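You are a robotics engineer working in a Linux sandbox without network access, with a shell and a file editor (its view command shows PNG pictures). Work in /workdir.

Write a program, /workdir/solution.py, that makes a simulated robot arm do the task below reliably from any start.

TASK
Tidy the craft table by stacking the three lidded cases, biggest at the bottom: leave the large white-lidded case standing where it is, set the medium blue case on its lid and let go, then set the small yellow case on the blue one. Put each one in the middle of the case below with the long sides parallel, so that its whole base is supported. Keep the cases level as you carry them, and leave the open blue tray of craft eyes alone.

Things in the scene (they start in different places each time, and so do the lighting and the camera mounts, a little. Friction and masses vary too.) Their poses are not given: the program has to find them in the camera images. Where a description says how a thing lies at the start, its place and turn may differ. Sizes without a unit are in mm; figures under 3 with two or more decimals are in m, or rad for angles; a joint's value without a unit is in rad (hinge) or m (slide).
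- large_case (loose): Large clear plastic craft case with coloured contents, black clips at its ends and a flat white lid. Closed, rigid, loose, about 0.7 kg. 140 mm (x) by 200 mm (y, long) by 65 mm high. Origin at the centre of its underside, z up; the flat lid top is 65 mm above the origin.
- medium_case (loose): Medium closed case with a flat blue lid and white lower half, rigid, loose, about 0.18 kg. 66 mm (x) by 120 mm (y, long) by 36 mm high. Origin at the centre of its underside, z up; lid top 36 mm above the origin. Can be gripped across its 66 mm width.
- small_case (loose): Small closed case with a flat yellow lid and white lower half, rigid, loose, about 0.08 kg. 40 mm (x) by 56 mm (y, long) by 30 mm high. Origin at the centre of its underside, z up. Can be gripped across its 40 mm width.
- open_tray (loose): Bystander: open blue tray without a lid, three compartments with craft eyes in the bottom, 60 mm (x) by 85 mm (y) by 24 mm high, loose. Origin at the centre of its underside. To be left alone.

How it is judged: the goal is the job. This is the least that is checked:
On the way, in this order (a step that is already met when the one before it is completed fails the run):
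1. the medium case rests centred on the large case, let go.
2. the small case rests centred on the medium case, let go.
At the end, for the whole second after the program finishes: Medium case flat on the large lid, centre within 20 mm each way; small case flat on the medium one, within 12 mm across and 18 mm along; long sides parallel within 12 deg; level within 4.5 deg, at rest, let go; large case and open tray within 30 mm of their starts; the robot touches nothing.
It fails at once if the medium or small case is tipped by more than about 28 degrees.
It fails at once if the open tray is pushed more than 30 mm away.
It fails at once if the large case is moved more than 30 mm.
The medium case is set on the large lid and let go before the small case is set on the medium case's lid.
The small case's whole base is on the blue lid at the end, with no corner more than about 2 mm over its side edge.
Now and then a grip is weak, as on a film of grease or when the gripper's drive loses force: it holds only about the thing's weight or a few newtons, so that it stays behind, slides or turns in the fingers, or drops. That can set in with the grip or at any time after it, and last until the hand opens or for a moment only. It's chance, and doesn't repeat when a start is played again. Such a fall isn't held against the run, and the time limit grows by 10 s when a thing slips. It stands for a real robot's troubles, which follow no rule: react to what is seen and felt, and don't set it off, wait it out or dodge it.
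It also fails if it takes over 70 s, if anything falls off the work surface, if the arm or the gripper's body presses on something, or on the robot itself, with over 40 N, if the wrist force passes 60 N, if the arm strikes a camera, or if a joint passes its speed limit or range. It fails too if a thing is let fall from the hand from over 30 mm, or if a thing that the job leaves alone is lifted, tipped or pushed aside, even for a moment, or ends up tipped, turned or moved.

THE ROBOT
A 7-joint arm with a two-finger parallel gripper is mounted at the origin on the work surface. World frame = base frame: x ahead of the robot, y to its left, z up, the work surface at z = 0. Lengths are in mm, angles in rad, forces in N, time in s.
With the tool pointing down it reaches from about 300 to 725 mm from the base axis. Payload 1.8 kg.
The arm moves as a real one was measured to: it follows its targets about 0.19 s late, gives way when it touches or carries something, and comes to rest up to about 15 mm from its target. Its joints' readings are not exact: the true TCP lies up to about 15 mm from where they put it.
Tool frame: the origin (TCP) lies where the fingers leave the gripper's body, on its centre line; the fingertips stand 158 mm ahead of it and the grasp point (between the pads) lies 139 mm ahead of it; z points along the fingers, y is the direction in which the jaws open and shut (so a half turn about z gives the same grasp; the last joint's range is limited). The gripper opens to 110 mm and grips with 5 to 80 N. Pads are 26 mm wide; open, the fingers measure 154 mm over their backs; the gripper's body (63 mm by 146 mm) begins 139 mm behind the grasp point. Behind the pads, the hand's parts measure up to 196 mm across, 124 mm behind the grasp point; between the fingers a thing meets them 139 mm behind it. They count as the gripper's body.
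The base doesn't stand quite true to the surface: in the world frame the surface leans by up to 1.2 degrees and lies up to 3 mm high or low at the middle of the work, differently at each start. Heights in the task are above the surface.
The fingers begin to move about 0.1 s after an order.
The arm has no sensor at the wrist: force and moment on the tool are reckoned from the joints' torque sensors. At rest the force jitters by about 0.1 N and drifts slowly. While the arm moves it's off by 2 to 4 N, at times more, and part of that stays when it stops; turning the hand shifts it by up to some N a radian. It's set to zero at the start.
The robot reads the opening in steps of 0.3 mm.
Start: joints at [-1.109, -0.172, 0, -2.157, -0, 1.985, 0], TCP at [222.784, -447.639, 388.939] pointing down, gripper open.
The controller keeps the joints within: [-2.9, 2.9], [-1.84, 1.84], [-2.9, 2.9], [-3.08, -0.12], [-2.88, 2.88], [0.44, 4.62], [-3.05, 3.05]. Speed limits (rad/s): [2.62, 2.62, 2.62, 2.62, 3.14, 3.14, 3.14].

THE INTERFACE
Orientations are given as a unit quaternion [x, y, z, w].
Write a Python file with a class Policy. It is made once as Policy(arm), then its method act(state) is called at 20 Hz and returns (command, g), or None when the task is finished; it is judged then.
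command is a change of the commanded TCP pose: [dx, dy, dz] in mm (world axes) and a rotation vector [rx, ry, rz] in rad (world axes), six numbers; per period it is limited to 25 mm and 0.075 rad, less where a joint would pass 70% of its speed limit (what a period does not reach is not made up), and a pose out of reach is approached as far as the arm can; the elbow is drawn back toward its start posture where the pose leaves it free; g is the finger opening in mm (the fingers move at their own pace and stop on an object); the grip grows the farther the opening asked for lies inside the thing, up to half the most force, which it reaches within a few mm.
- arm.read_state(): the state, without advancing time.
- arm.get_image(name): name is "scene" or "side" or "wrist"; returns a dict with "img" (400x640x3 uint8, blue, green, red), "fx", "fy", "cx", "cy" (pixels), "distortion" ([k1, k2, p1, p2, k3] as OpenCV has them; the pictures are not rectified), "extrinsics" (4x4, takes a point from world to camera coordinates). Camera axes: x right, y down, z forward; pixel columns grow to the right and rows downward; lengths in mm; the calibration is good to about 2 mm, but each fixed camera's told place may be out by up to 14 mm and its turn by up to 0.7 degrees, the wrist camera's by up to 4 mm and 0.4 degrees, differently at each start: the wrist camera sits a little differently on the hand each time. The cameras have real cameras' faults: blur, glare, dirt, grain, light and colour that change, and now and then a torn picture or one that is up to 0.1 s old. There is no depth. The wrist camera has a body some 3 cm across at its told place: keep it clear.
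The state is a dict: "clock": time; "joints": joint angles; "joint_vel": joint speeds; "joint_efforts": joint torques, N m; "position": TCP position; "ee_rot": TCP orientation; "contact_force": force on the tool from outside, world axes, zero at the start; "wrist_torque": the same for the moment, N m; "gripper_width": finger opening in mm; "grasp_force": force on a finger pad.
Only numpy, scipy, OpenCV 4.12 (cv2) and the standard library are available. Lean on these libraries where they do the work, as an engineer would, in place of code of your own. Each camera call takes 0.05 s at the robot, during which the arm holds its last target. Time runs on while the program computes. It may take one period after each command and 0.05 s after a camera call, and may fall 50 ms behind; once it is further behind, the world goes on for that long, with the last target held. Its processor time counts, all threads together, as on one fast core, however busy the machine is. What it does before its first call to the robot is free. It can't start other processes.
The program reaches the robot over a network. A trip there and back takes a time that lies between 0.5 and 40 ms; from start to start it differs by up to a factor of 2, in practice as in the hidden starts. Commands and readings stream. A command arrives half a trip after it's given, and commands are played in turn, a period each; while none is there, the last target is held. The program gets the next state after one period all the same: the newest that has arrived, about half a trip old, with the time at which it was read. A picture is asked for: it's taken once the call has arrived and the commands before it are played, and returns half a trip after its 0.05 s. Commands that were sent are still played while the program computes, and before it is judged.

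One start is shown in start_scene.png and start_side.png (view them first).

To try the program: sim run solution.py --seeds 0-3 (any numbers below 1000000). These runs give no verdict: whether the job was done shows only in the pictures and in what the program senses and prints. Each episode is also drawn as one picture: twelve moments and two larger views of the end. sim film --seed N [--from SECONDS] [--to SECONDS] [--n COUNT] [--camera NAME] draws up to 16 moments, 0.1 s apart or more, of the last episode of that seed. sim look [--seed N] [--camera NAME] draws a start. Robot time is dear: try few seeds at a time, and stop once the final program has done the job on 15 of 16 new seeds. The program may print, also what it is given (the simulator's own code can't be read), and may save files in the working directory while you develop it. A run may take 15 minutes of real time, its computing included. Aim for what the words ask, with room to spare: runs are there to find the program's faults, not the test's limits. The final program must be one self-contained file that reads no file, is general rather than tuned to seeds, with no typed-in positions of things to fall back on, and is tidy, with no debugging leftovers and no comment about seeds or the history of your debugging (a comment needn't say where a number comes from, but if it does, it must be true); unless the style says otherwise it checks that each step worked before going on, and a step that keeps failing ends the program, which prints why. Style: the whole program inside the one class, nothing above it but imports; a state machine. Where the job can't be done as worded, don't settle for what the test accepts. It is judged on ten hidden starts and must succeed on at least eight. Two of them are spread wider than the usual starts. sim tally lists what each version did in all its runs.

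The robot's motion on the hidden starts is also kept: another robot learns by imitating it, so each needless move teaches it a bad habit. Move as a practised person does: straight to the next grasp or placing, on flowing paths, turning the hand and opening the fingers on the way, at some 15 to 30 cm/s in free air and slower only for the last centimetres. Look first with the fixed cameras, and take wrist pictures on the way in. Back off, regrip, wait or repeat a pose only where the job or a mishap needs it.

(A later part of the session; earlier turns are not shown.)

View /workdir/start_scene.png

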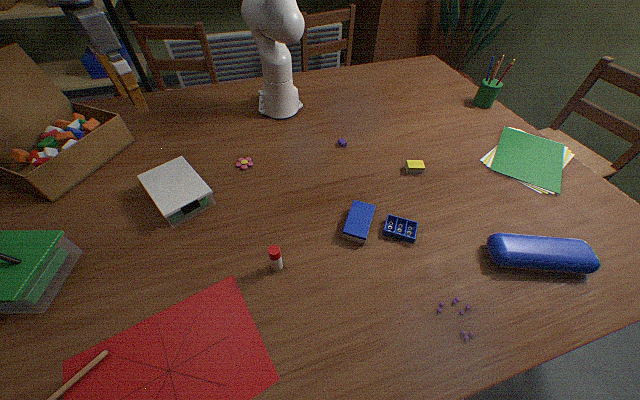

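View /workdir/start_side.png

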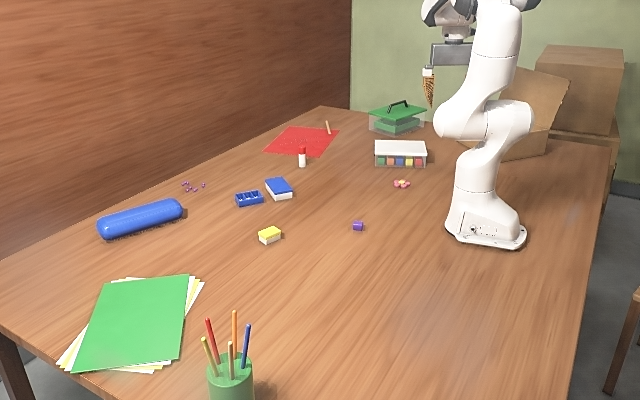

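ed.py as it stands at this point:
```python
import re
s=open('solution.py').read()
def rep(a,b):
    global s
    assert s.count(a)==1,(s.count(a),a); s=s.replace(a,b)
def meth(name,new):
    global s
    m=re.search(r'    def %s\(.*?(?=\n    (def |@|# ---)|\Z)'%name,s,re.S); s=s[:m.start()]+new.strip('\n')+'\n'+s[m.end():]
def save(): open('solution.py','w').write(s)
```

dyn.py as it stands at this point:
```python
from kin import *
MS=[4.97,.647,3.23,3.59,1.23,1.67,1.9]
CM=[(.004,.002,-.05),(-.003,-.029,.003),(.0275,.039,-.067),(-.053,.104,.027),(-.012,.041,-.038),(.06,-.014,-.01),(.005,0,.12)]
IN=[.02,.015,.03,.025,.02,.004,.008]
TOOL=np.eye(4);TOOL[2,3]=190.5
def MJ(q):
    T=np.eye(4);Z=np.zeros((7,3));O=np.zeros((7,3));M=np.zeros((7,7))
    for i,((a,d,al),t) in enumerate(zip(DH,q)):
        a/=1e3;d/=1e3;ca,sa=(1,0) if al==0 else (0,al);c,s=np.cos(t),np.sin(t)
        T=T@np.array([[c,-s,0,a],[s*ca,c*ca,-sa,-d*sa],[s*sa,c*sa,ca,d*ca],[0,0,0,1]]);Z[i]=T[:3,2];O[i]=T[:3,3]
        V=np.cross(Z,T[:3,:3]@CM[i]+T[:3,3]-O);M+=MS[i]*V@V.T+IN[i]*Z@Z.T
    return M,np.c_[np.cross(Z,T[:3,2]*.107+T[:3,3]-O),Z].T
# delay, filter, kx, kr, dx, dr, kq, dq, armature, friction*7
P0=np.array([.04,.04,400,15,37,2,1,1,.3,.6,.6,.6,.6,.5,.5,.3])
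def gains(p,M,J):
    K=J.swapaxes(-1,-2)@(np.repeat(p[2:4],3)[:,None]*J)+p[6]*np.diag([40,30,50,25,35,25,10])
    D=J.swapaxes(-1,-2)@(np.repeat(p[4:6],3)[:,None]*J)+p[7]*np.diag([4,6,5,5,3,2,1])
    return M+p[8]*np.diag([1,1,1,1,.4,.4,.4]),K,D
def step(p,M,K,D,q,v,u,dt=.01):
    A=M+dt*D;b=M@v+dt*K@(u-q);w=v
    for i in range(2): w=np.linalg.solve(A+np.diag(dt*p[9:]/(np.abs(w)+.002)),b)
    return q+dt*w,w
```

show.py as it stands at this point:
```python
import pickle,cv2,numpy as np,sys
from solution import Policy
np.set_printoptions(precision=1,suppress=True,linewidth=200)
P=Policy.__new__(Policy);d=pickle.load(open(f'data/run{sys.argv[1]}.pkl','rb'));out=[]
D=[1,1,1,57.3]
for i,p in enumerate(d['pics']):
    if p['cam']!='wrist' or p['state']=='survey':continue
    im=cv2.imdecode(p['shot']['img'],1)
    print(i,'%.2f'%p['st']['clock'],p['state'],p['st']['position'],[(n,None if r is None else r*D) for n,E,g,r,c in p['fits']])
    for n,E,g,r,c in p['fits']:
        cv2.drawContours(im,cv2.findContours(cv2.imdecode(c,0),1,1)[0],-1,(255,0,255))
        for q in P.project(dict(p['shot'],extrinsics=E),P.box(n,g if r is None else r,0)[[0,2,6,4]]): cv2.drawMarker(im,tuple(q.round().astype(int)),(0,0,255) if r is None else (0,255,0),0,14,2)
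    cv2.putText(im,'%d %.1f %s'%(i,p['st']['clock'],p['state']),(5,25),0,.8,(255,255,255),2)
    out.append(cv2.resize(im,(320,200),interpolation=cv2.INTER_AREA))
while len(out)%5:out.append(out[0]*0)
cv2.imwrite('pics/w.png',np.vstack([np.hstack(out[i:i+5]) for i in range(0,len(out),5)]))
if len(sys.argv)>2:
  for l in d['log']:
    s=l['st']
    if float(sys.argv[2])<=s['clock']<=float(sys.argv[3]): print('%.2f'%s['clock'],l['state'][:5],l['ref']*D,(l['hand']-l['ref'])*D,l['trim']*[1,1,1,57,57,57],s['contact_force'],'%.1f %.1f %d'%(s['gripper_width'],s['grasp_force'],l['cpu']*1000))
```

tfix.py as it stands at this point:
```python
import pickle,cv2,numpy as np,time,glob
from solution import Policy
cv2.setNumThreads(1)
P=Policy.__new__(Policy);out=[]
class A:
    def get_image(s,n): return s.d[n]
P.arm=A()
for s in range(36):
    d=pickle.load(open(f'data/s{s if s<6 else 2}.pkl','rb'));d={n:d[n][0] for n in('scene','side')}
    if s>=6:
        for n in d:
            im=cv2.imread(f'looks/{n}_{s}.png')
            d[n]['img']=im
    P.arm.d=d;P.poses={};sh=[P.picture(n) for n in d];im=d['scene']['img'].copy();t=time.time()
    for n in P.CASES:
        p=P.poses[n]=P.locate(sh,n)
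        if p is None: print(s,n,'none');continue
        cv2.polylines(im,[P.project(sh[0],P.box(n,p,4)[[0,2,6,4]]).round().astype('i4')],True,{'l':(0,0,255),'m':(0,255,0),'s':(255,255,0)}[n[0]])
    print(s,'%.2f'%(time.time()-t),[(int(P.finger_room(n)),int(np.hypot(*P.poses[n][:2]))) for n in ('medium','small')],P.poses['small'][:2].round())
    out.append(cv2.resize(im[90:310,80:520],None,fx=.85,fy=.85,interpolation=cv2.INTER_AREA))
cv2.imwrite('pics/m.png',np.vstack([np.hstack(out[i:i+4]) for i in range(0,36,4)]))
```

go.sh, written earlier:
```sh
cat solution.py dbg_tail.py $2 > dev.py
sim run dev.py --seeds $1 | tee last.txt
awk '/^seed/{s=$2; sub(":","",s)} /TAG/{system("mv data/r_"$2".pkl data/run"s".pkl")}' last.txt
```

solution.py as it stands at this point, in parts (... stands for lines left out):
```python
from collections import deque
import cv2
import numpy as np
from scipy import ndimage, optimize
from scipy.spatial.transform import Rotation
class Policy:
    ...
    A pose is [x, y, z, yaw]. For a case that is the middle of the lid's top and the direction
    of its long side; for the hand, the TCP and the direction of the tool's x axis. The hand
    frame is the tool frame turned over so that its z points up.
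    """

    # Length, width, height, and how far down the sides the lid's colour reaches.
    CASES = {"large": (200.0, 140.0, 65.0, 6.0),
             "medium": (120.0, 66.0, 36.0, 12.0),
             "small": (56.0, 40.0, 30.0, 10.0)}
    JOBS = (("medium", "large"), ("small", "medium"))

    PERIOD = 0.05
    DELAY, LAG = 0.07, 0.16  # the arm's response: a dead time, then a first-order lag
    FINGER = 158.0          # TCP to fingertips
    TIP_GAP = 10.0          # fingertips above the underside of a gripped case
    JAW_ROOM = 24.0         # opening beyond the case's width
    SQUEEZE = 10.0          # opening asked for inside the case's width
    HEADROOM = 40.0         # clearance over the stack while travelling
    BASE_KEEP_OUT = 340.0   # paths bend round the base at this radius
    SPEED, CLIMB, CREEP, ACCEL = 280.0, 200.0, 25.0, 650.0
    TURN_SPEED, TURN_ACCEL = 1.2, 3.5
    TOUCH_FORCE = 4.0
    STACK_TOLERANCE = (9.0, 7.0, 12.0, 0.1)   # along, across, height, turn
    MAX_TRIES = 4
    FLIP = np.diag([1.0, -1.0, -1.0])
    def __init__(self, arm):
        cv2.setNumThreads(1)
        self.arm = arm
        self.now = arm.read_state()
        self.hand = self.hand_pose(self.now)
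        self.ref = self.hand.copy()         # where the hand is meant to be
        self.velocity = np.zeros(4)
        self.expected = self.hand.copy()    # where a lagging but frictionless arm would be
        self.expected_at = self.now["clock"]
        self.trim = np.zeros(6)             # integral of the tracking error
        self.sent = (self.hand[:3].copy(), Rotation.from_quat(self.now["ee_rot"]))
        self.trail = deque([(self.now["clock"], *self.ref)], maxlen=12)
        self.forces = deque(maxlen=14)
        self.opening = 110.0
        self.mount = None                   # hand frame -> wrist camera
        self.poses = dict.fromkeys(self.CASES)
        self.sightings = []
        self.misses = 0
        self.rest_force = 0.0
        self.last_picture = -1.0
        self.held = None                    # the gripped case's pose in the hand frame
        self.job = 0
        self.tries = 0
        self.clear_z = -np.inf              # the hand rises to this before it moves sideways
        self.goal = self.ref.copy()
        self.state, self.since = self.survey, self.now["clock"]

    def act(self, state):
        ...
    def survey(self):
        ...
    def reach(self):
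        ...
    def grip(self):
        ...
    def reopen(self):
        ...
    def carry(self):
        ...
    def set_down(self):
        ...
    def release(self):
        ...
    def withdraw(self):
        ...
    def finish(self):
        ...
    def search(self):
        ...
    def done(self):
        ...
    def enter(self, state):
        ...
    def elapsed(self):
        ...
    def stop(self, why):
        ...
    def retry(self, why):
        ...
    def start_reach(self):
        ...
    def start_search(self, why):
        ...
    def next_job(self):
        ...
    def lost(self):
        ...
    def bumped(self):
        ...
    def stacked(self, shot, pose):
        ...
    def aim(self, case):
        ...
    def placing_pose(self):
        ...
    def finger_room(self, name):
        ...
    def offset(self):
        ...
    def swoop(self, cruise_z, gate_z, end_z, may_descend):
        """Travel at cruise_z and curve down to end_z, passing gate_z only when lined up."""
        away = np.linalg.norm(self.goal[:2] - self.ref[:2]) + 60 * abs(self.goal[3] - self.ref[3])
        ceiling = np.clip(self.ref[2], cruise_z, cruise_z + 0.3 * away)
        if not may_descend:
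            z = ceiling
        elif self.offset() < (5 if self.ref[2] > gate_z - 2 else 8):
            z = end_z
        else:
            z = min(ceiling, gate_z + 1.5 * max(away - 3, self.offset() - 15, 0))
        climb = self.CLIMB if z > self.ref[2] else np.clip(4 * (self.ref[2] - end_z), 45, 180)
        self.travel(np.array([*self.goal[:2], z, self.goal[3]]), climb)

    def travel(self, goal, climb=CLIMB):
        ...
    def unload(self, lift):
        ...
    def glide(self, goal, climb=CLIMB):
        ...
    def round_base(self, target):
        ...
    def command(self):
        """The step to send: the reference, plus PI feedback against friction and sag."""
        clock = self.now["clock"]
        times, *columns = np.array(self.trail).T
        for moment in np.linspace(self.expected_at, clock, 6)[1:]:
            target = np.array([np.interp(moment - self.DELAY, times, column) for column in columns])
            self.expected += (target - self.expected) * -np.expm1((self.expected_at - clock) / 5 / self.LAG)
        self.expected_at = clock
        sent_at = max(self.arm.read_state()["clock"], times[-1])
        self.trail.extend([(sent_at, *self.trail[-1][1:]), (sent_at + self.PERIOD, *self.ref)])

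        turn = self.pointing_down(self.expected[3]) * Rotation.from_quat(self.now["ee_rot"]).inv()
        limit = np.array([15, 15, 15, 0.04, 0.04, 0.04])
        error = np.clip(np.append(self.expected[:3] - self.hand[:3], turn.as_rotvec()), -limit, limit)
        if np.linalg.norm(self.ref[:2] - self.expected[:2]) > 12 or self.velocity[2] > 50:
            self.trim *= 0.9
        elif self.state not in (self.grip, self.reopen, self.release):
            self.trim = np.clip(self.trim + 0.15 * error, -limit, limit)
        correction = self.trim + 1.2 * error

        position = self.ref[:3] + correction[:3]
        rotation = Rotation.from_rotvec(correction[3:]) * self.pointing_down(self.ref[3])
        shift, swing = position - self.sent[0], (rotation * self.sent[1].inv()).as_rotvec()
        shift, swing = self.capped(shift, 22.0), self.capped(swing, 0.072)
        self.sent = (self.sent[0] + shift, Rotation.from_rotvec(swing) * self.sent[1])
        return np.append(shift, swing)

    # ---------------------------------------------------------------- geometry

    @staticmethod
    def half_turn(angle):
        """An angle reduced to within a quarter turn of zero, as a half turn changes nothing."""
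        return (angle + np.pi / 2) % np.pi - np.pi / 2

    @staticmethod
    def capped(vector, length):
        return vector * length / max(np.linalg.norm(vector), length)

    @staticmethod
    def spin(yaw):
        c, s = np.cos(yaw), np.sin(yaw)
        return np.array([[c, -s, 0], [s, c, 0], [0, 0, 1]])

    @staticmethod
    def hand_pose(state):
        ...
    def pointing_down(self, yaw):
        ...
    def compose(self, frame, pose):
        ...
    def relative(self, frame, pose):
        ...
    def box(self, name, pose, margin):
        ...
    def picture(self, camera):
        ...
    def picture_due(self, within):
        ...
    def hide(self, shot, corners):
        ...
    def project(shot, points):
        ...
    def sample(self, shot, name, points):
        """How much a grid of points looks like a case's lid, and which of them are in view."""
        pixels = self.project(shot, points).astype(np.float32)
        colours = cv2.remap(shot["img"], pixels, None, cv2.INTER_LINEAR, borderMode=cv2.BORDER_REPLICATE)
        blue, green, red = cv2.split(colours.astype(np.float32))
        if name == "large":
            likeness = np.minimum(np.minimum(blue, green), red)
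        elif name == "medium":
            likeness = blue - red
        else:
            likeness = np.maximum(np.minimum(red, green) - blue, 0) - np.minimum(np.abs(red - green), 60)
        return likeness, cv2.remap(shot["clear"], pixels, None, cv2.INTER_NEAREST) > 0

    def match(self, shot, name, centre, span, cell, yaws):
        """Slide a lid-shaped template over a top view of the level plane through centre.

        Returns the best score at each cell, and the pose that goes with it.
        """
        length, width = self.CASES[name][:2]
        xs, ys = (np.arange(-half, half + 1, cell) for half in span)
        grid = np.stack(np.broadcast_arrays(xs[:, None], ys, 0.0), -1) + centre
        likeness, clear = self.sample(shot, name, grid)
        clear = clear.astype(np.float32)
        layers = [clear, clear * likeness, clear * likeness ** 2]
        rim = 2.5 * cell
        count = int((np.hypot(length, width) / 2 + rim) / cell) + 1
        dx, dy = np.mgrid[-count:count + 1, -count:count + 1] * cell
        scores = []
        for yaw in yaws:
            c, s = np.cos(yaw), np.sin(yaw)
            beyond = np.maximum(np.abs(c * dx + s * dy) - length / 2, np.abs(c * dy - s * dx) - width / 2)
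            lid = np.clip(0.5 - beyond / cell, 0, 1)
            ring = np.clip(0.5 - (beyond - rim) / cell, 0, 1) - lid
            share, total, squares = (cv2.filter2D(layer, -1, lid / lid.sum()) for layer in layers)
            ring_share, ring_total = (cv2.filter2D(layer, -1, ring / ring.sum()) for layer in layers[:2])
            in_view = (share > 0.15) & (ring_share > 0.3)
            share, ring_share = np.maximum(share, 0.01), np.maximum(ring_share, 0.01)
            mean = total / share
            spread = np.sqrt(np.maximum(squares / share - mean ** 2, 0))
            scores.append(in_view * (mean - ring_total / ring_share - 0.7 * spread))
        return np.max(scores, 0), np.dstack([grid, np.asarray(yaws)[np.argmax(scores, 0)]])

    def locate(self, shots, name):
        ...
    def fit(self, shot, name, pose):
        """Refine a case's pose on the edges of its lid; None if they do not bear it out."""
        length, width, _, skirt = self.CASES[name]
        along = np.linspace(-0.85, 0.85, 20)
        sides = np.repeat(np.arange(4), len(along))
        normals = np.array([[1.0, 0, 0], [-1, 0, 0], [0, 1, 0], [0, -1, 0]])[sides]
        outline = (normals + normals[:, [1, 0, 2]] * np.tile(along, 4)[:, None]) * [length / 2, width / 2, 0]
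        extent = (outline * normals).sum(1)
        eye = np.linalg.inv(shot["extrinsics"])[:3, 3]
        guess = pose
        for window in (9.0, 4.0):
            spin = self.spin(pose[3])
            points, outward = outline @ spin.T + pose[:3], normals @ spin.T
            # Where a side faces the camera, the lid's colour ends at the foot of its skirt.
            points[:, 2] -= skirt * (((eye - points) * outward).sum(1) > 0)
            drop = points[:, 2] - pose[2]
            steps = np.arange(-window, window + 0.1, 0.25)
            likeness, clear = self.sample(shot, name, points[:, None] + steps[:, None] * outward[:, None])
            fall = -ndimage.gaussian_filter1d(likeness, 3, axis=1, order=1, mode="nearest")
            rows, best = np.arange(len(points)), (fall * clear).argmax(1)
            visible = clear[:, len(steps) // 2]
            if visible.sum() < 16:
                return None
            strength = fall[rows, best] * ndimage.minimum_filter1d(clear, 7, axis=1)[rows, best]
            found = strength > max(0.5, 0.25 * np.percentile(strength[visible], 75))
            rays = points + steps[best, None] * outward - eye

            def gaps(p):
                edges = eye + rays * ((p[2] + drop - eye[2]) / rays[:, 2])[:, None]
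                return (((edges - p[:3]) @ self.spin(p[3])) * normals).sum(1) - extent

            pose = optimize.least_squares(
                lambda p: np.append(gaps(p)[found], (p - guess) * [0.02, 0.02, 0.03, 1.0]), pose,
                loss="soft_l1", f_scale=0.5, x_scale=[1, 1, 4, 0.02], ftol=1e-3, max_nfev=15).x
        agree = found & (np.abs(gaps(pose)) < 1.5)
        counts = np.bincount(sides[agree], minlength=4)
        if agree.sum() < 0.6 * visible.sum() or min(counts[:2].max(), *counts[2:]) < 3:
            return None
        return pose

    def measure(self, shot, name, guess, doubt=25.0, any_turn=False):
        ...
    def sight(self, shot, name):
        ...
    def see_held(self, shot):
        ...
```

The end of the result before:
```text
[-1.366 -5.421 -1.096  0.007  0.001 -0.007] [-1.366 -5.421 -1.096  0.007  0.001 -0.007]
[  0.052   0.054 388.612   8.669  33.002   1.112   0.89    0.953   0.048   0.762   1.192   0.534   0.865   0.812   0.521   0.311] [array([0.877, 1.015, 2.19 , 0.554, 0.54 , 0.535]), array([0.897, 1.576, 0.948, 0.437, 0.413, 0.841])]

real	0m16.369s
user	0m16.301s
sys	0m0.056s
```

```bash
cd /workdir; cat > e3.py <<'E'
from ed import *
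rep('''    @staticmethod
    def hand_pose(state):
        x_axis = Rotation.from_quat(state["ee_rot"]).apply([1, 0, 0])
        return np.append(state["position"], np.arctan2(x_axis[1], x_axis[0]))
''','''    def hand_pose(self, state):
        """The pose of an exactly upright hand whose fingertips are where the real ones are."""
        axes = Rotation.from_quat(state["ee_rot"]).as_matrix()
        position = state["position"] + self.FINGER * (axes[:, 2] + [0, 0, 1])
        return np.append(position, np.arctan2(axes[1, 0], axes[0, 0]))
''')
rep('''        if np.linalg.norm(self.ref[:2] - self.expected[:2]) > 12 or self.velocity[2] > 50:
            self.trim *= 0.9
        elif self.state not in (self.grip, self.reopen, self.release):
            self.trim = np.clip(self.trim + 0.15 * error, -limit, limit)
        correction = self.trim + 1.2 * error
''','''        gain_p, gain_i, gain_d = np.repeat(self.GAINS, 3, axis=1)
        # What the integral learns at speed does not hold at the goal, so it fades with distance.
        self.trim *= np.exp(-np.linalg.norm(self.velocity[:3]) * self.PERIOD / self.TRIM_FADE)
        if self.state not in (self.grip, self.reopen, self.release):
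            self.trim = np.clip(self.trim + gain_i * error * min(interval, 0.15), -limit, limit)
        correction = self.trim + gain_p * error + gain_d * (error - self.error) / interval
        self.error = error
''')
rep("        self.expected_at = clock\n","        interval, self.expected_at = max(clock - self.expected_at, self.PERIOD), clock\n")
rep("        self.trim = np.zeros(6) ","        self.error = np.zeros(6)\n        self.trim = np.zeros(6) ")
rep("    FINGER = ","    GAINS = ((0.3, 0.3), (2.0, 2.0), (0.05, 0.0))   # P, I, D; each for position and rotation\n    TRIM_FADE = 60.0\n    FINGER = ")
rep("plus PI feedback","plus PID feedback")
save()
E
python3 e3.py
cat > off.py <<'E'
import os;os.environ['OMP_NUM_THREADS']='1'
from dyn import *
from solution import Policy
import io,contextlib
PF=np.load('p.npy')
class Arm:
    def __init__(s,rng):
        s.p=PF*np.exp(rng.normal(0,.1,16));s.p[9:]*=np.exp(rng.normal(0,.2,7));s.p[0]+=rng.uniform(-.01,.025);s.q=Q0.copy();s.v=Q0*0;s.u=Q0.copy();s.t=0;s.h=[Q0]*30
        T=fk(Q0,TOOL)[0];s.cp=T[:3,3];s.cr=R.from_matrix(T[:3,:3]);s.w=110;s.g=[110]*3;s.upd()
    def upd(s):
        T=fk(s.q,TOOL)[0];s.s=dict(clock=s.t,position=T[:3,3],ee_rot=R.from_matrix(T[:3,:3]).as_quat(),contact_force=np.zeros(3),gripper_width=s.w,grasp_force=0)
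    def read_state(s): return s.s
    def adv(s,n,qd=None):
        a=s.h[-1];qd=a if qd is None else qd;G=gains(s.p,*MJ(s.q))
        for i in range(n):
            s.h.append(a+(qd-a)*(i+1)/n);s.u=s.u+(s.h[-2-int(round(s.p[0]*100))]-s.u)*.01/(.01+s.p[1]);s.q,s.v=step(s.p,*G,s.q,s.v,s.u);s.t+=.01
        s.upd()
    def get_image(s,n): s.adv(9);return dict(extrinsics=np.eye(4))
def run(seed,kw={}):
    rng=np.random.default_rng(seed);a=Arm(rng)
    while 1:
        tr={n:np.array([r*np.cos(b),r*np.sin(b),h,rng.uniform(0,3.14)]) for n,h,r,b in zip(Policy.CASES,(65,36,30),rng.uniform(420,690,3),rng.uniform(-.8,.8,3))}
        if min(np.linalg.norm(tr['large'][:2]-tr[n][:2]) for n in('medium','small'))>190:break
    class M(Policy):
        def picture(s,c): s.last_picture=s.now['clock'];return s.arm.get_image(c)
        def locate(s,sh,n): return tr[n]+rng.normal(0,1,4)*[9,9,5,.08]
        def measure(s,sh,n,*a,**k): return tr[n]+rng.normal(0,1,4)*[.5,.5,1,.004]
        def see_held(s,sh): pass
        def stacked(s,sh,p): return True
    for k,v in kw.items(): setattr(M,k,v)
    p=M(a);L=[];errs=[]
    with contextlib.redirect_stdout(io.StringIO()):
      while a.t<35:
        st=a.s;n,b=p.JOBS[min(p.job,1)];w=p.CASES[n][1];prev=p.state
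        if a.w<=w: st['grasp_force']=40
        if p.state==p.set_down and p.hand[2]<p.goal[2]-2: st['contact_force'][2]=6
        r=p.act(st)
        if r is None:break
        if p.state!=prev and p.state in(p.grip,p.release):
            errs.append(p.offset())
            if p.state==p.release: tr[n]=p.compose(p.hand,p.held)
        L.append((a.t,*p.hand,p.offset(),p.hand[2]-p.goal[2],np.degrees(np.arccos(-R.from_quat(st['ee_rot']).as_matrix()[2,2]))))
        a.cp=a.cp+r[0][:3];a.cr=R.from_rotvec(r[0][3:])*a.cr;a.g.append(r[1]);a.w=max(w,a.w+np.clip(a.g[-3]-a.w,-12,12))
        a.adv(5,ik(a.q*[1,1,.97,1,1,1,1],a.cp,a.cr,TOOL))
    L=np.array(L);return a.t,np.sqrt(np.mean(np.square(errs or [9]))),np.linalg.norm(np.diff(L[:,1:4],axis=0),axis=1).sum(),L[:,7].max(),L
def KW(x): return dict(GAINS=np.abs(x[:6]).reshape(3,2),DELAY=abs(x[6]),LAG=abs(x[7]),TRIM_FADE=np.exp(x[8]))
def ev(a):
    return np.mean([run(s,KW(a[0]))[:4] for s in a[1]],0)
if __name__=='__main__':
    from multiprocessing import Pool
    np.set_printoptions(precision=2,suppress=True,linewidth=200)
    m=np.array([.3,.5,2,2,.05,.03,.13,.12,4.1]);sd=np.array([.2,.4,.8,1.2,.04,.04,.03,.03,.8])
    with Pool(4) as pool:
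        for it in range(9):
            X=m+sd*np.random.randn(28,9);X[0]=m;r=np.array(pool.map(ev,[(x,range(it*6,it*6+6)) for x in X]));c=r@[1,1,.01,.3];e=np.argsort(c)[:7]
            print(m,r[0],r[e[0]],flush=True);sd=.6*sd+.4*np.sqrt(((X[e]-m)**2).mean(0));m=np.abs(X[e]).mean(0)
E
time python3 off.py
```

```text
[0.3  0.5  2.   2.   0.05 0.03 0.13 0.12 4.1 ] [  17.98    0.88 2492.2     2.06] [  17.98    0.88 2492.2     2.06]
[0.33 0.66 1.93 2.28 0.04 0.05 0.12 0.11 3.98] [  16.91    1.18 2288.4     2.45] [  16.83    1.2  2292.57    2.38]
[0.28 0.84 2.   2.54 0.04 0.05 0.12 0.11 3.87] [  18.06    1.32 2599.32    1.97] [  18.06    1.32 2599.32    1.97]
[0.24 0.72 2.03 2.53 0.03 0.04 0.12 0.09 3.61] [  16.6     0.91 2193.92    1.41] [  16.6     0.91 2193.92    1.41]
[0.28 0.67 2.03 2.21 0.03 0.05 0.13 0.08 3.62] [  17.56    1.22 2559.42   11.56] [  17.75    1.27 2438.06    3.06]
[0.23 0.87 2.17 1.96 0.03 0.06 0.13 0.09 3.64] [  18.48    1.15 2664.09    1.76] [  18.48    1.15 2664.09    1.76]
[0.25 0.74 2.2  1.77 0.03 0.06 0.14 0.09 3.76] [  17.35    0.85 2430.47    2.7 ] [  17.43    1.08 2193.96    2.05]
[0.22 0.81 2.25 1.29 0.03 0.04 0.14 0.09 3.8 ] [  16.99    1.11 2324.48    1.48] [  16.95    1.08 2325.04    1.52]
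[0.23 0.81 2.27 1.45 0.03 0.06 0.16 0.08 3.61] [  17.56    0.87 2419.83    2.03] [  17.17    1.02 2429.13    2.16]

real	4m47.173s
user	16m46.420s
sys	0m0.355s
```

```bash
cd /workdir; sed -i 's/GAINS = ((0.3, 0.3), (2.0, 2.0), (0.05, 0.0))/GAINS = ((0.25, 0.6), (2.0, 2.0), (0.03, 0.04))/; s/TRIM_FADE = 60.0/TRIM_FADE = 45.0        # travel over which the integral fades/; s/DELAY, LAG = 0.07, 0.16/DELAY, LAG = 0.13, 0.10/' solution.py
cat > o2.py <<'E'
from off import *
np.set_printoptions(precision=1,suppress=True,linewidth=200,threshold=99999)
for s in range(24,30):
    r=run(s);print(s,np.array(r[:4]))
    if r[3]>8: i=np.argmax(r[4][:,7]>5);print(r[4][max(0,i-20):i+10:2])
print(r[4][:150:3])
E
python3 o2.py
```

```text
24 [  15.8    0.9 1920.5    1.1]
25 [  15.8    0.8 1843.8    0.9]
26 [  18.3    1.4 2526.2    4.5]
27 [  19.4    1.  3002.2    1.6]
28 [  20.3    1.4 3391.1   21.1]
[[  2.5 352.9  17.  385.   -0.1 420.9 220.9   0.4]
 [  2.6 357.8  42.9 385.8  -0.1 394.6 221.8   0.9]
 [  2.7 362.8  69.1 384.8  -0.1 367.9 220.7   1.3]
 [  2.8 369.7  95.4 379.7  -0.1 340.7 215.6   1.9]
 [  2.9 376.5 122.  370.6  -0.1 313.4 206.6   2. ]
 [  3.  382.1 149.7 359.9  -0.1 285.2 195.9   1.9]
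 [  3.1 388.1 177.7 349.8  -0.1 256.6 185.7   1.7]
 [  3.2 395.2 206.6 340.9  -0.1 226.7 176.8   1.4]
 [  3.3 402.8 233.6 332.6  -0.1 198.4 168.5   1.4]
 [  3.4 410.9 255.  323.4  -0.1 175.7 159.3   2.5]
 [  3.5 419.4 261.7 310.7  -0.1 167.5 146.6   7.3]
 [  3.6 477.4 255.3 314.1  -0.1 174.4 150.1  17.6]
 [  3.7 523.1 251.  324.7  -0.1 189.1 160.7  18.9]
 [  3.8 497.8 292.  308.8  -0.1 141.4 144.7  12.1]
 [  4.  457.5 352.4 287.9  -0.1  70.4 119.1   7.9]]
29 [  17.     0.7 2133.1    1.4]
[[   0.3  222.7 -447.6  388.9   -1.1  446.5    0.     0. ]
 [   0.4  222.8 -447.6  388.9   -1.1  446.5  215.5    0. ]
 [   0.6  223.5 -447.2  388.9   -1.1  445.6  215.5    0. ]
 [   0.7  232.1 -442.9  388.9   -1.2  433.2  215.5    0.2]
 [   0.9  256.5 -430.   389.1   -1.3  401.7  215.7    0.4]
 [   1.   293.6 -410.1  387.4   -1.3  357.5  214.     0.5]
 [   1.2  333.4 -392.2  379.3   -1.4  313.1  205.9    0.6]
 [   1.3  370.9 -376.3  365.3   -1.4  271.9  191.9    0.2]
 [   1.5  408.9 -359.3  350.9   -1.4  230.1  177.5    0.5]
 [   1.6  446.6 -343.9  339.    -1.4  189.4  165.6    0.4]
 [   1.8  484.3 -327.8  328.    -1.4  148.5  154.6    0.2]
 [   1.9  522.7 -310.5  316.1   -1.4  106.6  142.7    0.1]
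 [   2.2  578.3 -289.   294.8   -1.4   42.7  128.2    0.3]
 [   2.3  599.  -283.1  284.1   -1.4   21.7  117.5    0.6]
 [   2.5  610.7 -283.4  264.1   -1.4   10.3   96.1    0.6]
 [   2.7  612.8 -282.4  245.9   -1.4    8.2   77.8    0.9]
 [   2.9  620.6 -283.8  216.2   -1.3    0.8   46.8    0.6]
 [   3.1  620.4 -283.8  205.7   -1.3    0.9   36.3    0.7]
 [   3.3  621.7 -285.2  192.8   -1.3    1.7   23.8    0.3]
 [   3.5  620.4 -284.3  183.6   -1.3    0.7   14.7    0.4]
 [   3.6  620.2 -284.1  176.4   -1.3    0.8    7.4    0.4]
 [   3.8  620.4 -284.3  171.7   -1.3    0.6    2.7    0.3]
 [   3.9  620.5 -284.5  169.7   -1.3    0.6    0.8    0.2]
 [   4.2  620.8 -284.9  169.1   -1.3  421.9  -73.1    0.1]
 [   4.3  621.  -285.   169.    -1.3  422.   -73.2    0.1]
 [   4.5  622.7 -286.   172.9   -1.3  423.   -69.4    0.3]
 [   4.6  624.1 -288.3  191.1   -1.3  425.4  -51.2    0.8]
 [   4.8  622.9 -282.6  224.7   -1.3  420.1  -17.5    0.7]
 [   4.9  626.9 -264.1  259.9   -1.2  405.7   17.6    0.8]
 [   5.1  630.2 -231.1  279.8   -1.1  379.2   37.5    0.9]
 [   5.2  625.4 -186.2  281.5   -0.9  341.1   39.3    0.5]
 [   5.4  618.3 -140.4  279.1   -0.7  302.2   36.9    1.3]
 [   5.5  618.3  -99.2  280.5   -0.6  268.1   38.3    1.1]
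 [   5.7  617.6  -59.3  282.6   -0.4  228.9   40.4    0.7]
 [   5.8  614.6  -17.   283.1   -0.2  179.3   40.9    0.7]
 [   6.   612.    24.5  283.3   -0.   130.5   41.     0.6]
 [   6.1  609.5   60.3  285.     0.2   87.5   42.8    0.2]
 [   6.4  606.1   96.2  285.6    0.4   50.4   52.9    0.3]
 [   6.5  606.4  102.6  283.4    0.6   39.7   50.7    0.4]
 [   6.7  613.   110.1  280.6    0.8   20.5   45.8    0.3]
 [   6.9  614.7  111.8  277.9    0.9   13.2   43.1    0.3]
 [   7.1  611.9  111.   264.8    1.1    8.5   31.     0.7]
 [   7.3  612.9  113.   255.7    1.1    4.1   21.8    0.7]
 [   7.5  615.6  115.5  245.9    1.2    3.    10.5    0.5]
 [   7.7  615.4  114.7  243.2    1.2    1.9    7.8    0.4]
 [   7.8  615.4  113.7  240.1    1.2    1.1    4.7    0.2]
 [   8.   614.6  113.1  236.1    1.2    0.3    0.7    0.2]
 [   8.1  614.   112.9  231.9    1.2    0.6   -1.     0.2]
 [   8.3  613.9  113.   228.7    1.2    0.8   -4.2    0.2]
 [   8.4  614.3  113.4  229.     1.2    0.2  -65.2    0.2]]
```

```bash
cd /workdir; cat > o3.py <<'E'
import off;from off import *
np.set_printoptions(precision=2,suppress=True,linewidth=200)
o=Arm.adv
def adv(s,n,qd=None):
    o(s,n,qd)
    if 2.6<s.t<3.7: print(round(s.t,2),s.cp,s.q)
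Arm.adv=adv;run(28)
E
python3 o3.py | sed -n '1~3p'
python3 - <<'E'
from ed import *
rep("ceiling = np.clip(self.ref[2], cruise_z, cruise_z + 0.3 * away)","ceiling = cruise_z + max(self.ref[2] - cruise_z, 0) * (1 - 45 / max(away, 45))")
save()
E
bash go.sh 6; python3 show.py 6
```

View /workdir/pics/w.png

```text
seed 6: ran (20.61 s, 0.68 s of it while the program computed)
  peaks (forces smoothed over 0.04 s; joint_speed as a share of its limit): {'wrist_N': 5.19, 'joint_speed': 0.32}
  printed:
    rel [-2.  -1.9 36.6 -0.5] True
    rel [-0.3  3.2 22.4 -1.3] True
    The cases are stacked.
     reac@0.0 grip@4.7 carr@5.0 set_@7.5 rele@7.9 with@8.2 reac@8.5 grip@13.0 carr@13.3 set_@17.2 rele@18.1 with@18.3 fini@18.7 done@19.2
    TAG 222619
seed 6 drawn, picture: /workdir/pics/film_10_6.png
1 run
3 2.91 reach [528.9 -96.5 274.5] [('medium', array([591.5, -51.5,  45.9,   7.5]))]
4 3.30 reach [572.1 -57.2 261.4] [('medium', array([591.7, -51.6,  45. ,   7.1]))]
5 3.69 reach [590.1 -51.2 252.6] [('medium', array([591. , -51.5,  42.5,   7.3]))]
6 4.09 reach [593.3 -53.  206.1] [('medium', array([590.6, -50.7,  43.5,   7.2]))]
7 5.04 grip [591.8 -52.  175.8] [('medium', array([  -0.4,   -1.2, -132.7,    0.1]))]
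8 6.43 carry [ 578.5 -186.5  269.8] [('medium', array([  -0.5,   -1. , -132.1,    0. ])), ('large', array([ 587.8, -260.7,   69.8,  115.5]))]
9 6.83 carry [ 584.1 -233.8  272.3] [('medium', array([  -0.9,   -1.2, -133.3,    0.1])), ('large', array([ 587.5, -258.9,   70.5,  115.9]))]
10 7.22 carry [ 587.8 -258.9  276. ] [('medium', array([  -1. ,   -1.3, -133.8,    0. ])), ('large', array([ 587. , -257.7,   70.5,  116.2]))]
11 8.52 withdraw [ 592.1 -258.8  242.1] [('medium', array([ 589.3, -258.7,  107.4,  -63.6])), ('large', array([ 586.7, -257.7,   70.8,  116.9]))]
12 11.27 reach [477.6 338.8 304.6] [('small', array([487.5, 397.9,  31.8,  99.1]))]
13 11.66 reach [473.7 394.1 301.4] [('small', array([487.2, 397.1,  31.7,  99. ]))]
14 12.05 reach [487.7 400.7 257.3] [('small', array([485.7, 397. ,  33.3,  99.3]))]
15 12.44 reach [488.4 396.6 204.9] [('small', array([484.7, 397.5,  34. ,  99.7]))]
16 13.34 grip [486.  397.2 172.2] [('small', array([  -1.3,   -1.9, -136.7,    1. ]))]
17 16.39 carry [ 573.4 -189.8  312.2] [('small', array([  -2.3,   -1.6, -137.3,    0.8])), ('medium', array([ 591. , -261.6,  108.1,  -64.1]))]
18 16.78 carry [ 586.7 -246.6  312.1] [('small', array([  -2.5,   -1.5, -139.1,    0.9])), ('medium', array([ 590.1, -260.8,  107.7,  -64. ]))]
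19 17.18 carry [ 591.2 -260.1  298.1] [('small', array([  -2.4,   -1.3, -139.2,    0.7])), ('medium', array([ 589.8, -260. ,  107.4,  -64.1]))]
20 18.67 withdraw [ 593.9 -262.2  271.3] [('small', array([ 592.3, -257.8,  129.3,  -65.1])), ('medium', array([ 589.5, -259.4,  106.9,  -63.8]))]
```

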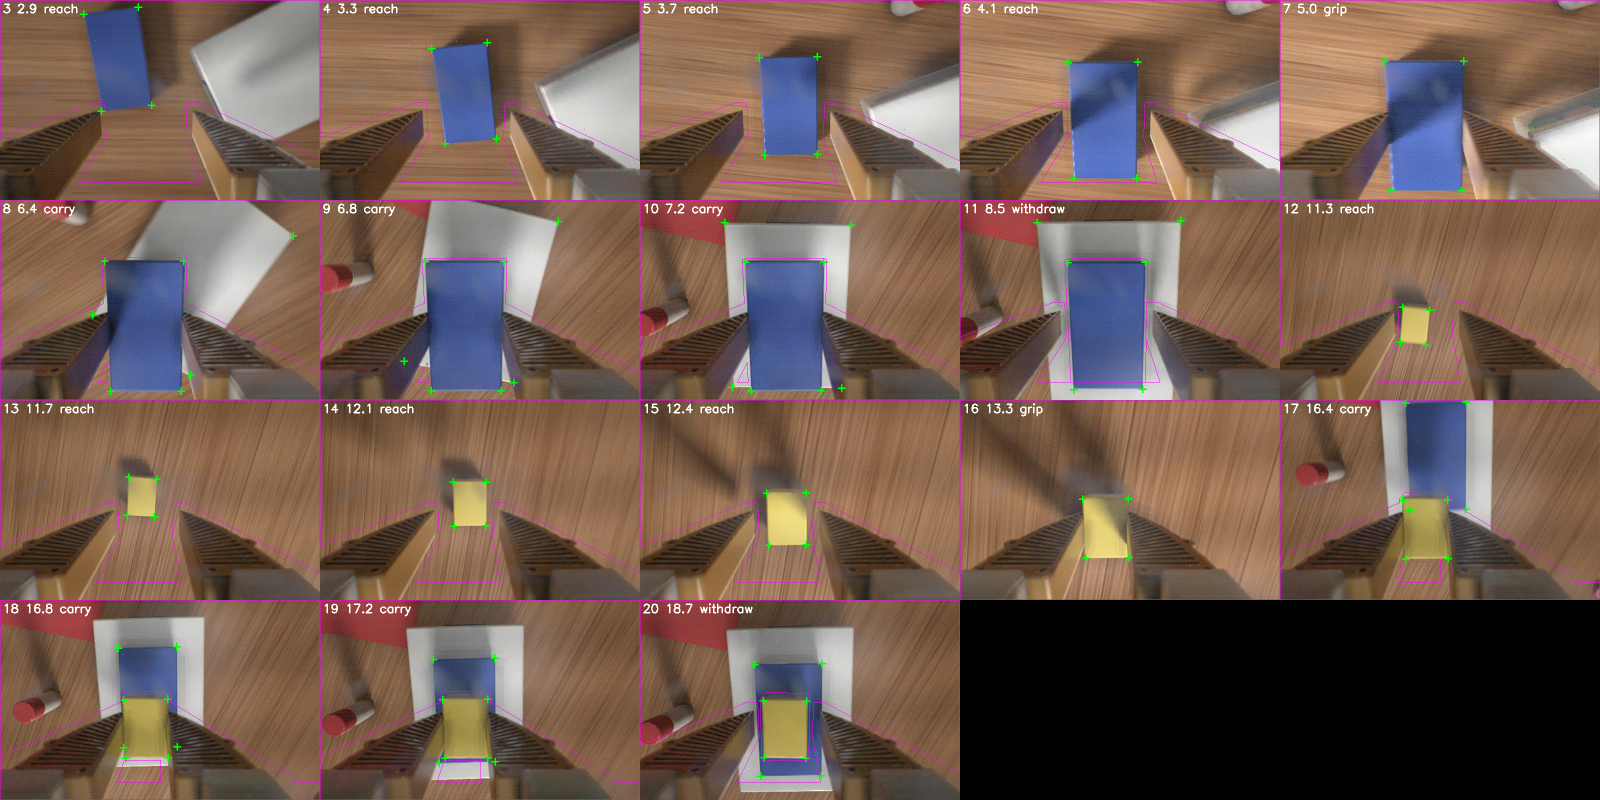

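```bash
cd /workdir; sed -i 's/s.cp,s.q)/s.cp,s.q,file=__import__("sys").stderr)/' o3.py; python3 o3.py 2>&1| sed -n '1~2p'
python3 - <<'E'
from ed import *
rep("likeness = np.maximum(np.minimum(red, green) - blue, 0) - np.minimum(np.abs(red - green), 60)","likeness = 1.7 * green - blue - 0.7 * red")
rep('''        clear = clear.astype(np.float32)
''','''        if name == "small":     # or bare table beside something blue would pass for yellow
            likeness = np.maximum(likeness, np.median(likeness) - 15)
        clear = clear.astype(np.float32)
''')
save()
E
python3 tfix.py | awk '{printf "%s:%s %s %s | ", $1,$(NF-2),$(NF-1),$NF}'
cat > refit.py <<'E'
import pickle,cv2,numpy as np,sys
from solution import Policy
np.set_printoptions(precision=1,suppress=True,linewidth=200)
P=Policy.__new__(Policy)
for s in sys.argv[2:]:
  for i,p in enumerate(pickle.load(open(f'data/run{s}.pkl','rb'))['pics']):
    for n,E,g,r,c in p['fits']:
        if n==sys.argv[1]: print(s,i,p['state'],r,P.fit(dict(p['shot'],img=cv2.GaussianBlur(cv2.imdecode(p['shot']['img'],1),(3,3),.7),extrinsics=E,clear=cv2.imdecode(c,0)),n,g))
E
echo; python3 refit.py small 6; python3 show.py 6 17 18.8 | grep -E '^[0-9]+\.'
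python3 - <<'E'
import pickle,cv2,numpy as np
d=pickle.load(open('data/run6.pkl','rb'))['pics']
cv2.imwrite('pics/z.png',np.hstack([cv2.resize(cv2.imdecode(d[i]['shot']['img'],1)[160:340,220:360],None,fx=3,fy=3) for i in (15,16,19,20)]))
E
```

View /workdir/pics/z.png

```text
2.62 [382.6  125.14 294.19] [-0.43 -0.64  0.59 -2.7   0.37  2.13 -0.02]
2.72 [389.72 153.07 290.22] [-0.41 -0.61  0.64 -2.68  0.38  2.15  0.04]
2.82 [396.05 180.38 286.49] [-0.41 -0.57  0.7  -2.64  0.39  2.16  0.1 ]
2.92 [402.23 207.19 283.31] [-0.41 -0.52  0.76 -2.6   0.39  2.18  0.17]
3.02 [409.12 232.55 280.72] [-0.41 -0.46  0.82 -2.56  0.39  2.2   0.23]
3.12 [416.39 258.33 278.35] [-0.43 -0.4   0.89 -2.51  0.37  2.22  0.3 ]
3.22 [422.85 288.14 275.77] [-0.47 -0.34  0.97 -2.46  0.32  2.23  0.39]
3.32 [428.6  318.29 273.26] [-0.51 -0.27  1.05 -2.4   0.24  2.25  0.49]
3.42 [434.2  347.79 270.82] [-0.55 -0.17  1.14 -2.35  0.11  2.26  0.63]
3.52 [439.76 373.11 267.61] [-0.56 -0.04  1.2  -2.28 -0.07  2.26  0.8 ]
3.62 [443.93 393.07 262.94] [-0.5   0.1   1.2  -2.21 -0.23  2.25  0.94]
0:449)] [449. 7.] | 1:581)] [581. 24.] | 2:[ 564. -274.] | 3:529)] [529. 18.] | 4:[ 558. -251.] | 5:579)] [541. 207.] | 6:663)] [495. 442.] | 7:568)] [564. -73.] | 8:556)] [489. 264.] | 9:608)] [604. -79.] | 10:506)] [506. -10.] | 11:445)] [363. 259.] | 12:585)] [581. 75.] | 13:557)] [552. -79.] | 14:592)] [592. 18.] | 15:542)] [484. 247.] | 16:546)] [546. 18.] | 17:594)] [569. 173.] | 18:509)] [449. 241.] | 19:517)] [518. 12.] | 20:566)] [478. 304.] | 21:463)] [421. 196.] | 22:676)] [552. 390.] | 23:[ 535. -234.] | 24:[ 598. -388.] | 25:[ 569. -136.] | 26:583)] [581. -56.] | 27:[ 524. -325.] | 28:495)] [489. 81.] | 29:[ 392. -279.] | 30:643)] [587. 264.] | 31:[ 546. -136.] | 32:590)] [392. 442.] | 33:609)] [609. 1.] | 34:634)] [466. 430.] | 35:440)] [386. 213.] | 
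6 12 reach [487.5 397.9  31.8   1.7] [487.5 398.1  31.3   1.7]
6 13 reach [487.2 397.1  31.7   1.7] [487.2 397.1  31.7   1.7]
6 14 reach [485.7 397.   33.3   1.7] [485.7 397.   33.3   1.7]
6 15 reach [484.7 397.5  34.    1.7] [484.7 397.6  33.8   1.7]
6 16 grip [  -1.3   -1.9 -136.7    0. ] [  -0.7   -2.2 -135.2    0. ]
6 17 carry [  -2.3   -1.6 -137.3    0. ] [  -1.8   -1.8 -136.2    0. ]
6 18 carry [  -2.5   -1.5 -139.1    0. ] [  -2.    -1.7 -137.9    0. ]
6 19 carry [  -2.4   -1.3 -139.2    0. ] [  -1.3   -2.1 -136.1    0. ]
6 20 withdraw [ 592.3 -257.8  129.3   -1.1] [ 592.5 -258.5  131.3   -1.1]
17.02 carry [ 592.7 -262.3  289.6  -64.9] [-1.4  3.  17.7 -0.3] [ 4.   1.2  0.9  0.6 -0.   0.4] [ 0.  -0.5 -0.2] 37.8 40.0 0
17.07 carry [ 592.6 -262.4  287.   -64.9] [-2.1  2.3 17.7 -0.3] [ 4.   1.   0.8  0.6 -0.   0.4] [ 0.4 -0.1  1. ] 37.8 40.0 0
17.12 carry [ 592.6 -262.4  284.8  -64.9] [-3.1  2.1 16.8 -0.3] [ 4.2  0.9  0.7  0.6 -0.1  0.4] [ 0.5 -0.3  0.3] 37.8 40.0 0
17.18 carry [ 592.4 -262.1  282.5  -64.8] [-3.7  1.8 15.6 -0.3] [ 4.4  0.7  0.6  0.6 -0.2  0.4] [-0.6  0.1  0.2] 37.8 40.0 20
17.32 set_d [ 592.3 -261.9  281.3  -64.8] [-1.5  1.   7.9 -0.3] [ 4.8  0.3  0.6  0.6 -0.5  0.4] [-1.4  0.7 -0.6] 37.8 40.0 0
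17.37 set_d [ 592.2 -261.8  280.   -64.8] [-0.2  0.6  6.5 -0.2] [ 4.7  0.2  0.6  0.6 -0.5  0.4] [-0.8  0.7 -0.4] 37.8 40.0 0
17.42 set_d [ 592.2 -261.8  278.8  -64.8] [ 0.7  0.3  5.7 -0.2] [ 4.6  0.1  0.8  0.5 -0.6  0.4] [-0.9  0.8 -0.4] 37.8 40.0 0
17.47 set_d [ 592.1 -261.7  277.5  -64.8] [ 1.7 -0.   5.4 -0.2] [ 4.3  0.   1.   0.5 -0.6  0.4] [-0.8  0.7 -0.2] 37.8 40.0 0
17.52 set_d [ 592.1 -261.7  276.3  -64.8] [ 2.5 -0.2  5.4 -0.2] [ 4.   0.   1.1  0.5 -0.7  0.4] [-0.8  0.6 -0. ] 37.8 40.0 0
17.57 set_d [ 592.1 -261.7  275.   -64.8] [ 2.8 -0.1  5.7 -0.2] [ 3.6  0.   1.2  0.5 -0.7  0.5] [-1.   0.8 -0.2] 37.8 40.0 0
17.62 set_d [ 592.1 -261.7  273.8  -64.8] [ 2.9 -0.   6.2 -0.2] [ 3.2 -0.   1.3  0.5 -0.7  0.5] [-1.2  0.7 -0.4] 37.8 40.0 0
17.67 set_d [ 592.1 -261.7  272.5  -64.8] [ 2.9  0.1  6.6 -0.2] [ 2.9 -0.   1.3  0.5 -0.8  0.5] [-1.   0.7 -0.3] 37.8 40.0 0
17.72 set_d [ 592.1 -261.7  271.3  -64.8] [ 2.7  0.2  7.  -0.2] [ 2.5 -0.1  1.2  0.5 -0.8  0.5] [-0.8  0.4 -0.2] 37.8 40.0 0
17.77 set_d [ 592.1 -261.7  270.   -64.8] [ 2.6  0.3  7.1 -0.2] [ 2.2 -0.1  1.2  0.5 -0.8  0.5] [-0.8  0.8  0.2] 37.8 40.0 0
17.82 set_d [ 592.1 -261.7  268.8  -64.8] [ 2.4  0.4  7.2 -0.3] [ 1.9 -0.1  1.1  0.4 -0.8  0.5] [-0.8  0.4 -0.2] 37.8 40.0 0
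17.87 set_d [ 592.1 -261.7  267.5  -64.8] [ 2.2  0.6  7.2 -0.3] [ 1.6 -0.2  1.   0.4 -0.8  0.5] [-0.5  0.2 -0.6] 37.8 40.0 0
17.92 set_d [ 592.1 -261.7  266.3  -64.8] [ 2.   0.8  7.2 -0.3] [ 1.4 -0.3  1.   0.4 -0.8  0.5] [-0.2  0.2  0.1] 37.8 40.0 0
17.97 set_d [ 592.1 -261.7  265.   -64.8] [ 1.8  1.1  7.2 -0.3] [ 1.2 -0.4  0.9  0.3 -0.8  0.5] [-0.4  0.4 -0.3] 37.8 40.0 0
18.02 set_d [ 592.1 -261.7  263.8  -64.8] [ 1.6  1.3  7.2 -0.3] [ 1.  -0.5  0.8  0.3 -0.8  0.6] [-1.1  0.7  2.8] 37.8 40.0 0
18.07 set_d [ 592.1 -261.7  271.6  -64.8] [ 1.6  1.5 -1.  -0.3] [ 1.  -0.5  0.8  0.3 -0.8  0.6] [-2.5  0.4  5.3] 37.8 40.0 0
18.12 relea [ 592.1 -261.7  271.6  -64.8] [ 1.8  1.4 -1.  -0.3] [ 1.  -0.5  0.8  0.3 -0.8  0.6] [-2.1  0.7  4.6] 37.8 40.0 0
18.17 relea [ 592.1 -261.7  271.6  -64.8] [ 2.   1.3 -1.  -0.3] [ 1.  -0.5  0.8  0.3 -0.8  0.6] [-2.5  0.8  5. ] 37.8 40.0 0
18.22 relea [ 592.1 -261.7  271.6  -64.8] [ 2.2  1.3 -0.9 -0.3] [ 1.  -0.5  0.8  0.3 -0.8  0.6] [-2.2  0.9  4.5] 37.8 40.0 0
18.27 relea [ 592.1 -261.7  271.6  -64.8] [ 2.3  1.2 -0.7 -0.3] [ 1.  -0.5  0.8  0.3 -0.8  0.6] [-1.3  0.4  1.4] 38.6 17.6 0
18.32 relea [ 592.1 -261.7  271.6  -64.8] [ 2.3  1.4 -0.8 -0.3] [ 0.8 -0.6  0.9  0.2 -0.8  0.6] [-1.5  0.3  0. ] 49.5 0.0 0
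18.37 withd [ 592.1 -261.7  273.2  -64.8] [ 2.3  1.6 -2.5 -0.3] [ 0.5 -0.8  1.   0.2 -0.7  0.6] [-1.1  0.2  0.6] 59.0 0.0 0
18.42 withd [ 592.1 -261.7  276.5  -64.8] [ 2.4  1.7 -5.9 -0.3] [ 0.2 -0.9  1.   0.1 -0.7  0.6] [-1.1  0.2  0.2] 62.3 0.0 0
18.47 withd [ 592.1 -261.7  281.4  -64.8] [  2.4   1.8 -10.8  -0.2] [-0.  -1.   1.   0.  -0.6  0.5] [-1.2  0.3  0.5] 63.4 0.0 0
18.52 withd [ 592.1 -261.7  287.9  -64.8] [  2.3   1.8 -17.4  -0.1] [-0.2 -1.   1.  -0.  -0.5  0.5] [-1.1  0.2  0.3] 63.9 0.0 1
18.57 withd [ 592.1 -261.7  296.   -64.8] [  2.1   1.5 -25.6  -0.1] [-0.4 -1.   1.  -0.1 -0.4  0.4] [-0.9  0.4  0.4] 63.9 0.0 0
18.62 withd [ 592.1 -261.7  304.4  -64.8] [  2.    1.1 -33.9  -0. ] [-0.5 -0.9  1.2 -0.1 -0.3  0.3] [-1.2  0.7 -0.2] 63.9 0.0 0
18.67 withd [ 592.1 -261.7  311.7  -64.8] [  2.    0.5 -40.4   0.1] [-0.7 -0.9  1.6 -0.1 -0.3  0.3] [-1.2  0.6 -1.1] 63.9 0.0 28
```

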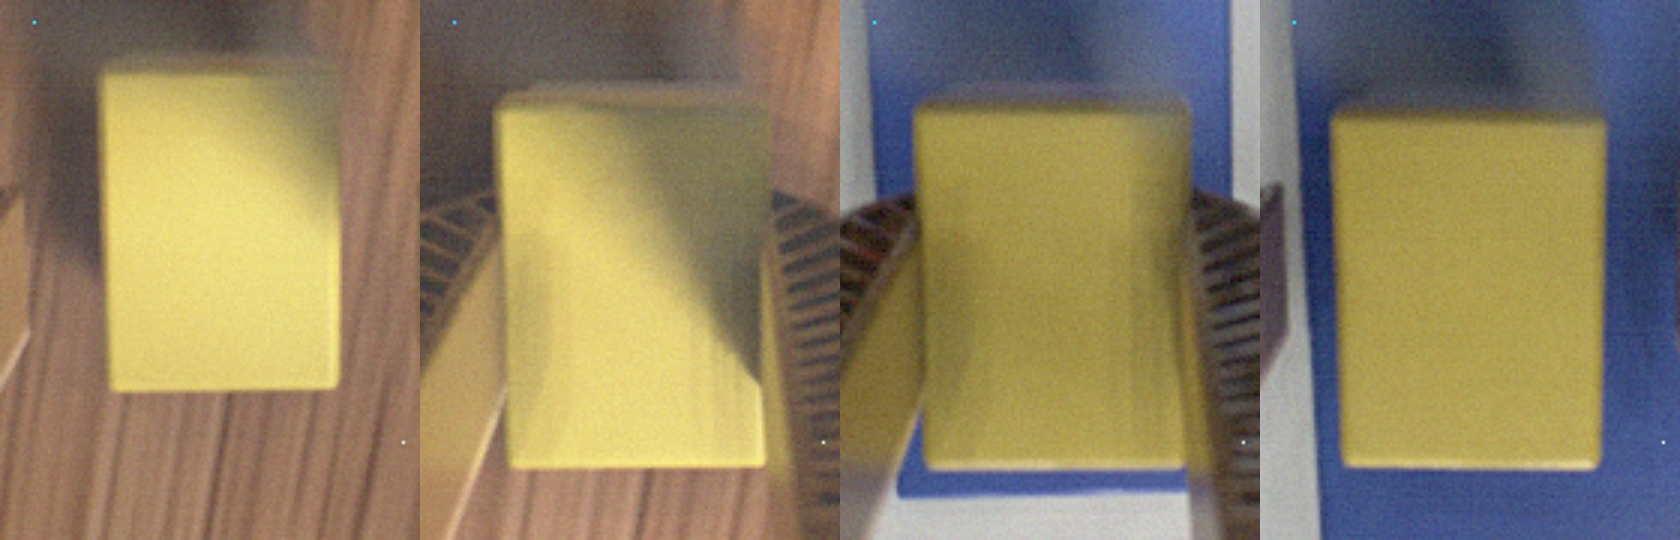

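```bash
cd /workdir; python3 - <<'E'
from ed import *
rep("36.0, 12.0","36.0, 7.0");rep("30.0, 10.0","30.0, 5.0")
rep("        extent = (outline * normals).sum(1)\n","        extent = (outline * normals).sum(1) - self.BEVEL\n")
rep("    JOBS = ","    BEVEL = 0.3             # a lid's visible edge lies this far inside its outline\n    JOBS = ")
save()
E
cat >> dbg_tail.py <<'E'
    def finish(s):
        super().finish()
        if s.state == s.done:
            Q = np.array([l['st']['joints'] for l in s.log]); print('q', Q.min(0).round(1), Q.max(0).round(1), 'tilt %.1f' % max(np.degrees(np.arccos(-Rotation.from_quat(l['st']['ee_rot']).as_matrix()[2,2])) for l in s.log), 'nofit', [(p['state'], f[0]) for p in s.pics for f in p['fits'] if f[3] is None])
E
for s in 23 20 32 8; do bash go.sh $s; done
```

```text
seed 23: ran (20.57 s, 0.81 s of it while the program computed)
  peaks (forces smoothed over 0.04 s; joint_speed as a share of its limit): {'wrist_N': 5.95, 'joint_speed': 0.32}
  printed:
    rel [ 0.9 -2.3 38.4 -0. ] True
    rel [ 2.9 -2.8 28.4  1. ] True
    The cases are stacked.
     reac@0.0 grip@5.9 carr@6.2 set_@10.5 rele@11.1 with@11.3 reac@11.7 grip@14.9 carr@15.2 set_@17.5 rele@18.1 with@18.3 fini@18.6 done@19.1
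    q [-1.1 -0.6 -0.2 -2.7 -0.2  2.  -1.2] [ 0.5  0.5  0.5 -1.8  0.1  2.4  0. ] tilt 1.5 nofit [('carry', 'large'), ('carry', 'large'), ('reach', 'small')]
    TAG 148637
seed 23 drawn, picture: /workdir/pics/film_11_23.png
1 run
seed 20: ran (18.4 s, 0.71 s of it while the program computed)
  peaks (forces smoothed over 0.04 s; joint_speed as a share of its limit): {'wrist_N': 6.04, 'joint_speed': 0.29}
  printed:
    rel [-0.1 -1.3 38.4  0.2] True
    rel [ 0.5 -2.6 30.6  0.8] True
    The cases are stacked.
     reac@0.0 grip@3.8 carr@4.1 set_@7.0 rele@7.6 with@7.8 reac@8.2 grip@11.8 carr@12.1 set_@15.4 rele@15.9 with@16.1 fini@16.4 done@16.9
    q [-1.1 -0.2 -0.2 -2.2 -0.1  2.  -1.6] [ 0.4  0.7  0.3 -1.5  0.   2.4  0. ] tilt 1.1 nofit [('carry', 'large')]
    TAG 247833
seed 20 drawn, picture: /workdir/pics/film_12_20.png
1 run
seed 32: ran (18.66 s, 0.7 s of it while the program computed)
  peaks (forces smoothed over 0.04 s; joint_speed as a share of its limit): {'wrist_N': 7.28, 'joint_speed': 0.31}
  printed:
    rel [ 2.1 -1.1 37.5 -0.2] True
    rel [ 2.5 -1.8 31.  -0.2] True
    The cases are stacked.
     reac@0.0 grip@3.6 carr@3.9 set_@7.7 rele@8.2 with@8.5 reac@8.8 grip@12.3 carr@12.6 set_@15.5 rele@16.2 with@16.4 fini@16.7 done@17.2
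    q [-1.1 -0.2 -0.2 -2.3 -0.1  2.  -1.1] [ 0.7  0.5  0.4 -1.9  0.   2.4  0.5] tilt 1.5 nofit [('carry', 'large')]
    TAG 199705
seed 32 drawn, picture: /workdir/pics/film_13_32.png
1 run
seed 8: ran (21.9 s, 0.86 s of it while the program computed)
  peaks (forces smoothed over 0.04 s; joint_speed as a share of its limit): {'wrist_N': 3.99, 'joint_speed': 0.47}
  printed:
    rel [-2.  -1.7 37.6 -0. ] True
    Trying again: the small case slipped out of the fingers.
    rel [-230.2  -87.7  -68.7  -27.9] False
    rel [ 0.4  2.5 30.6  0.4] True
    The cases are stacked.
     reac@0.0 grip@4.0 carr@4.2 set_@7.2 rele@7.6 with@7.9 reac@8.2 grip@12.2 carr@12.5 sear@13.2 reac@13.5 grip@15.8 carr@16.1 set_@18.8 rele@19.3 with@19.5 fini@19.8 done@20.4
    q [-1.1 -0.2 -0.1 -2.3 -0.1  2.  -1.7] [ 0.5  0.3  0.3 -1.9  0.   2.5  1.5] tilt 1.3 nofit [('carry', 'large'), ('carry', 'medium')]
    TAG 167073
seed 8 drawn, picture: /workdir/pics/film_14_8.png
1 run
```

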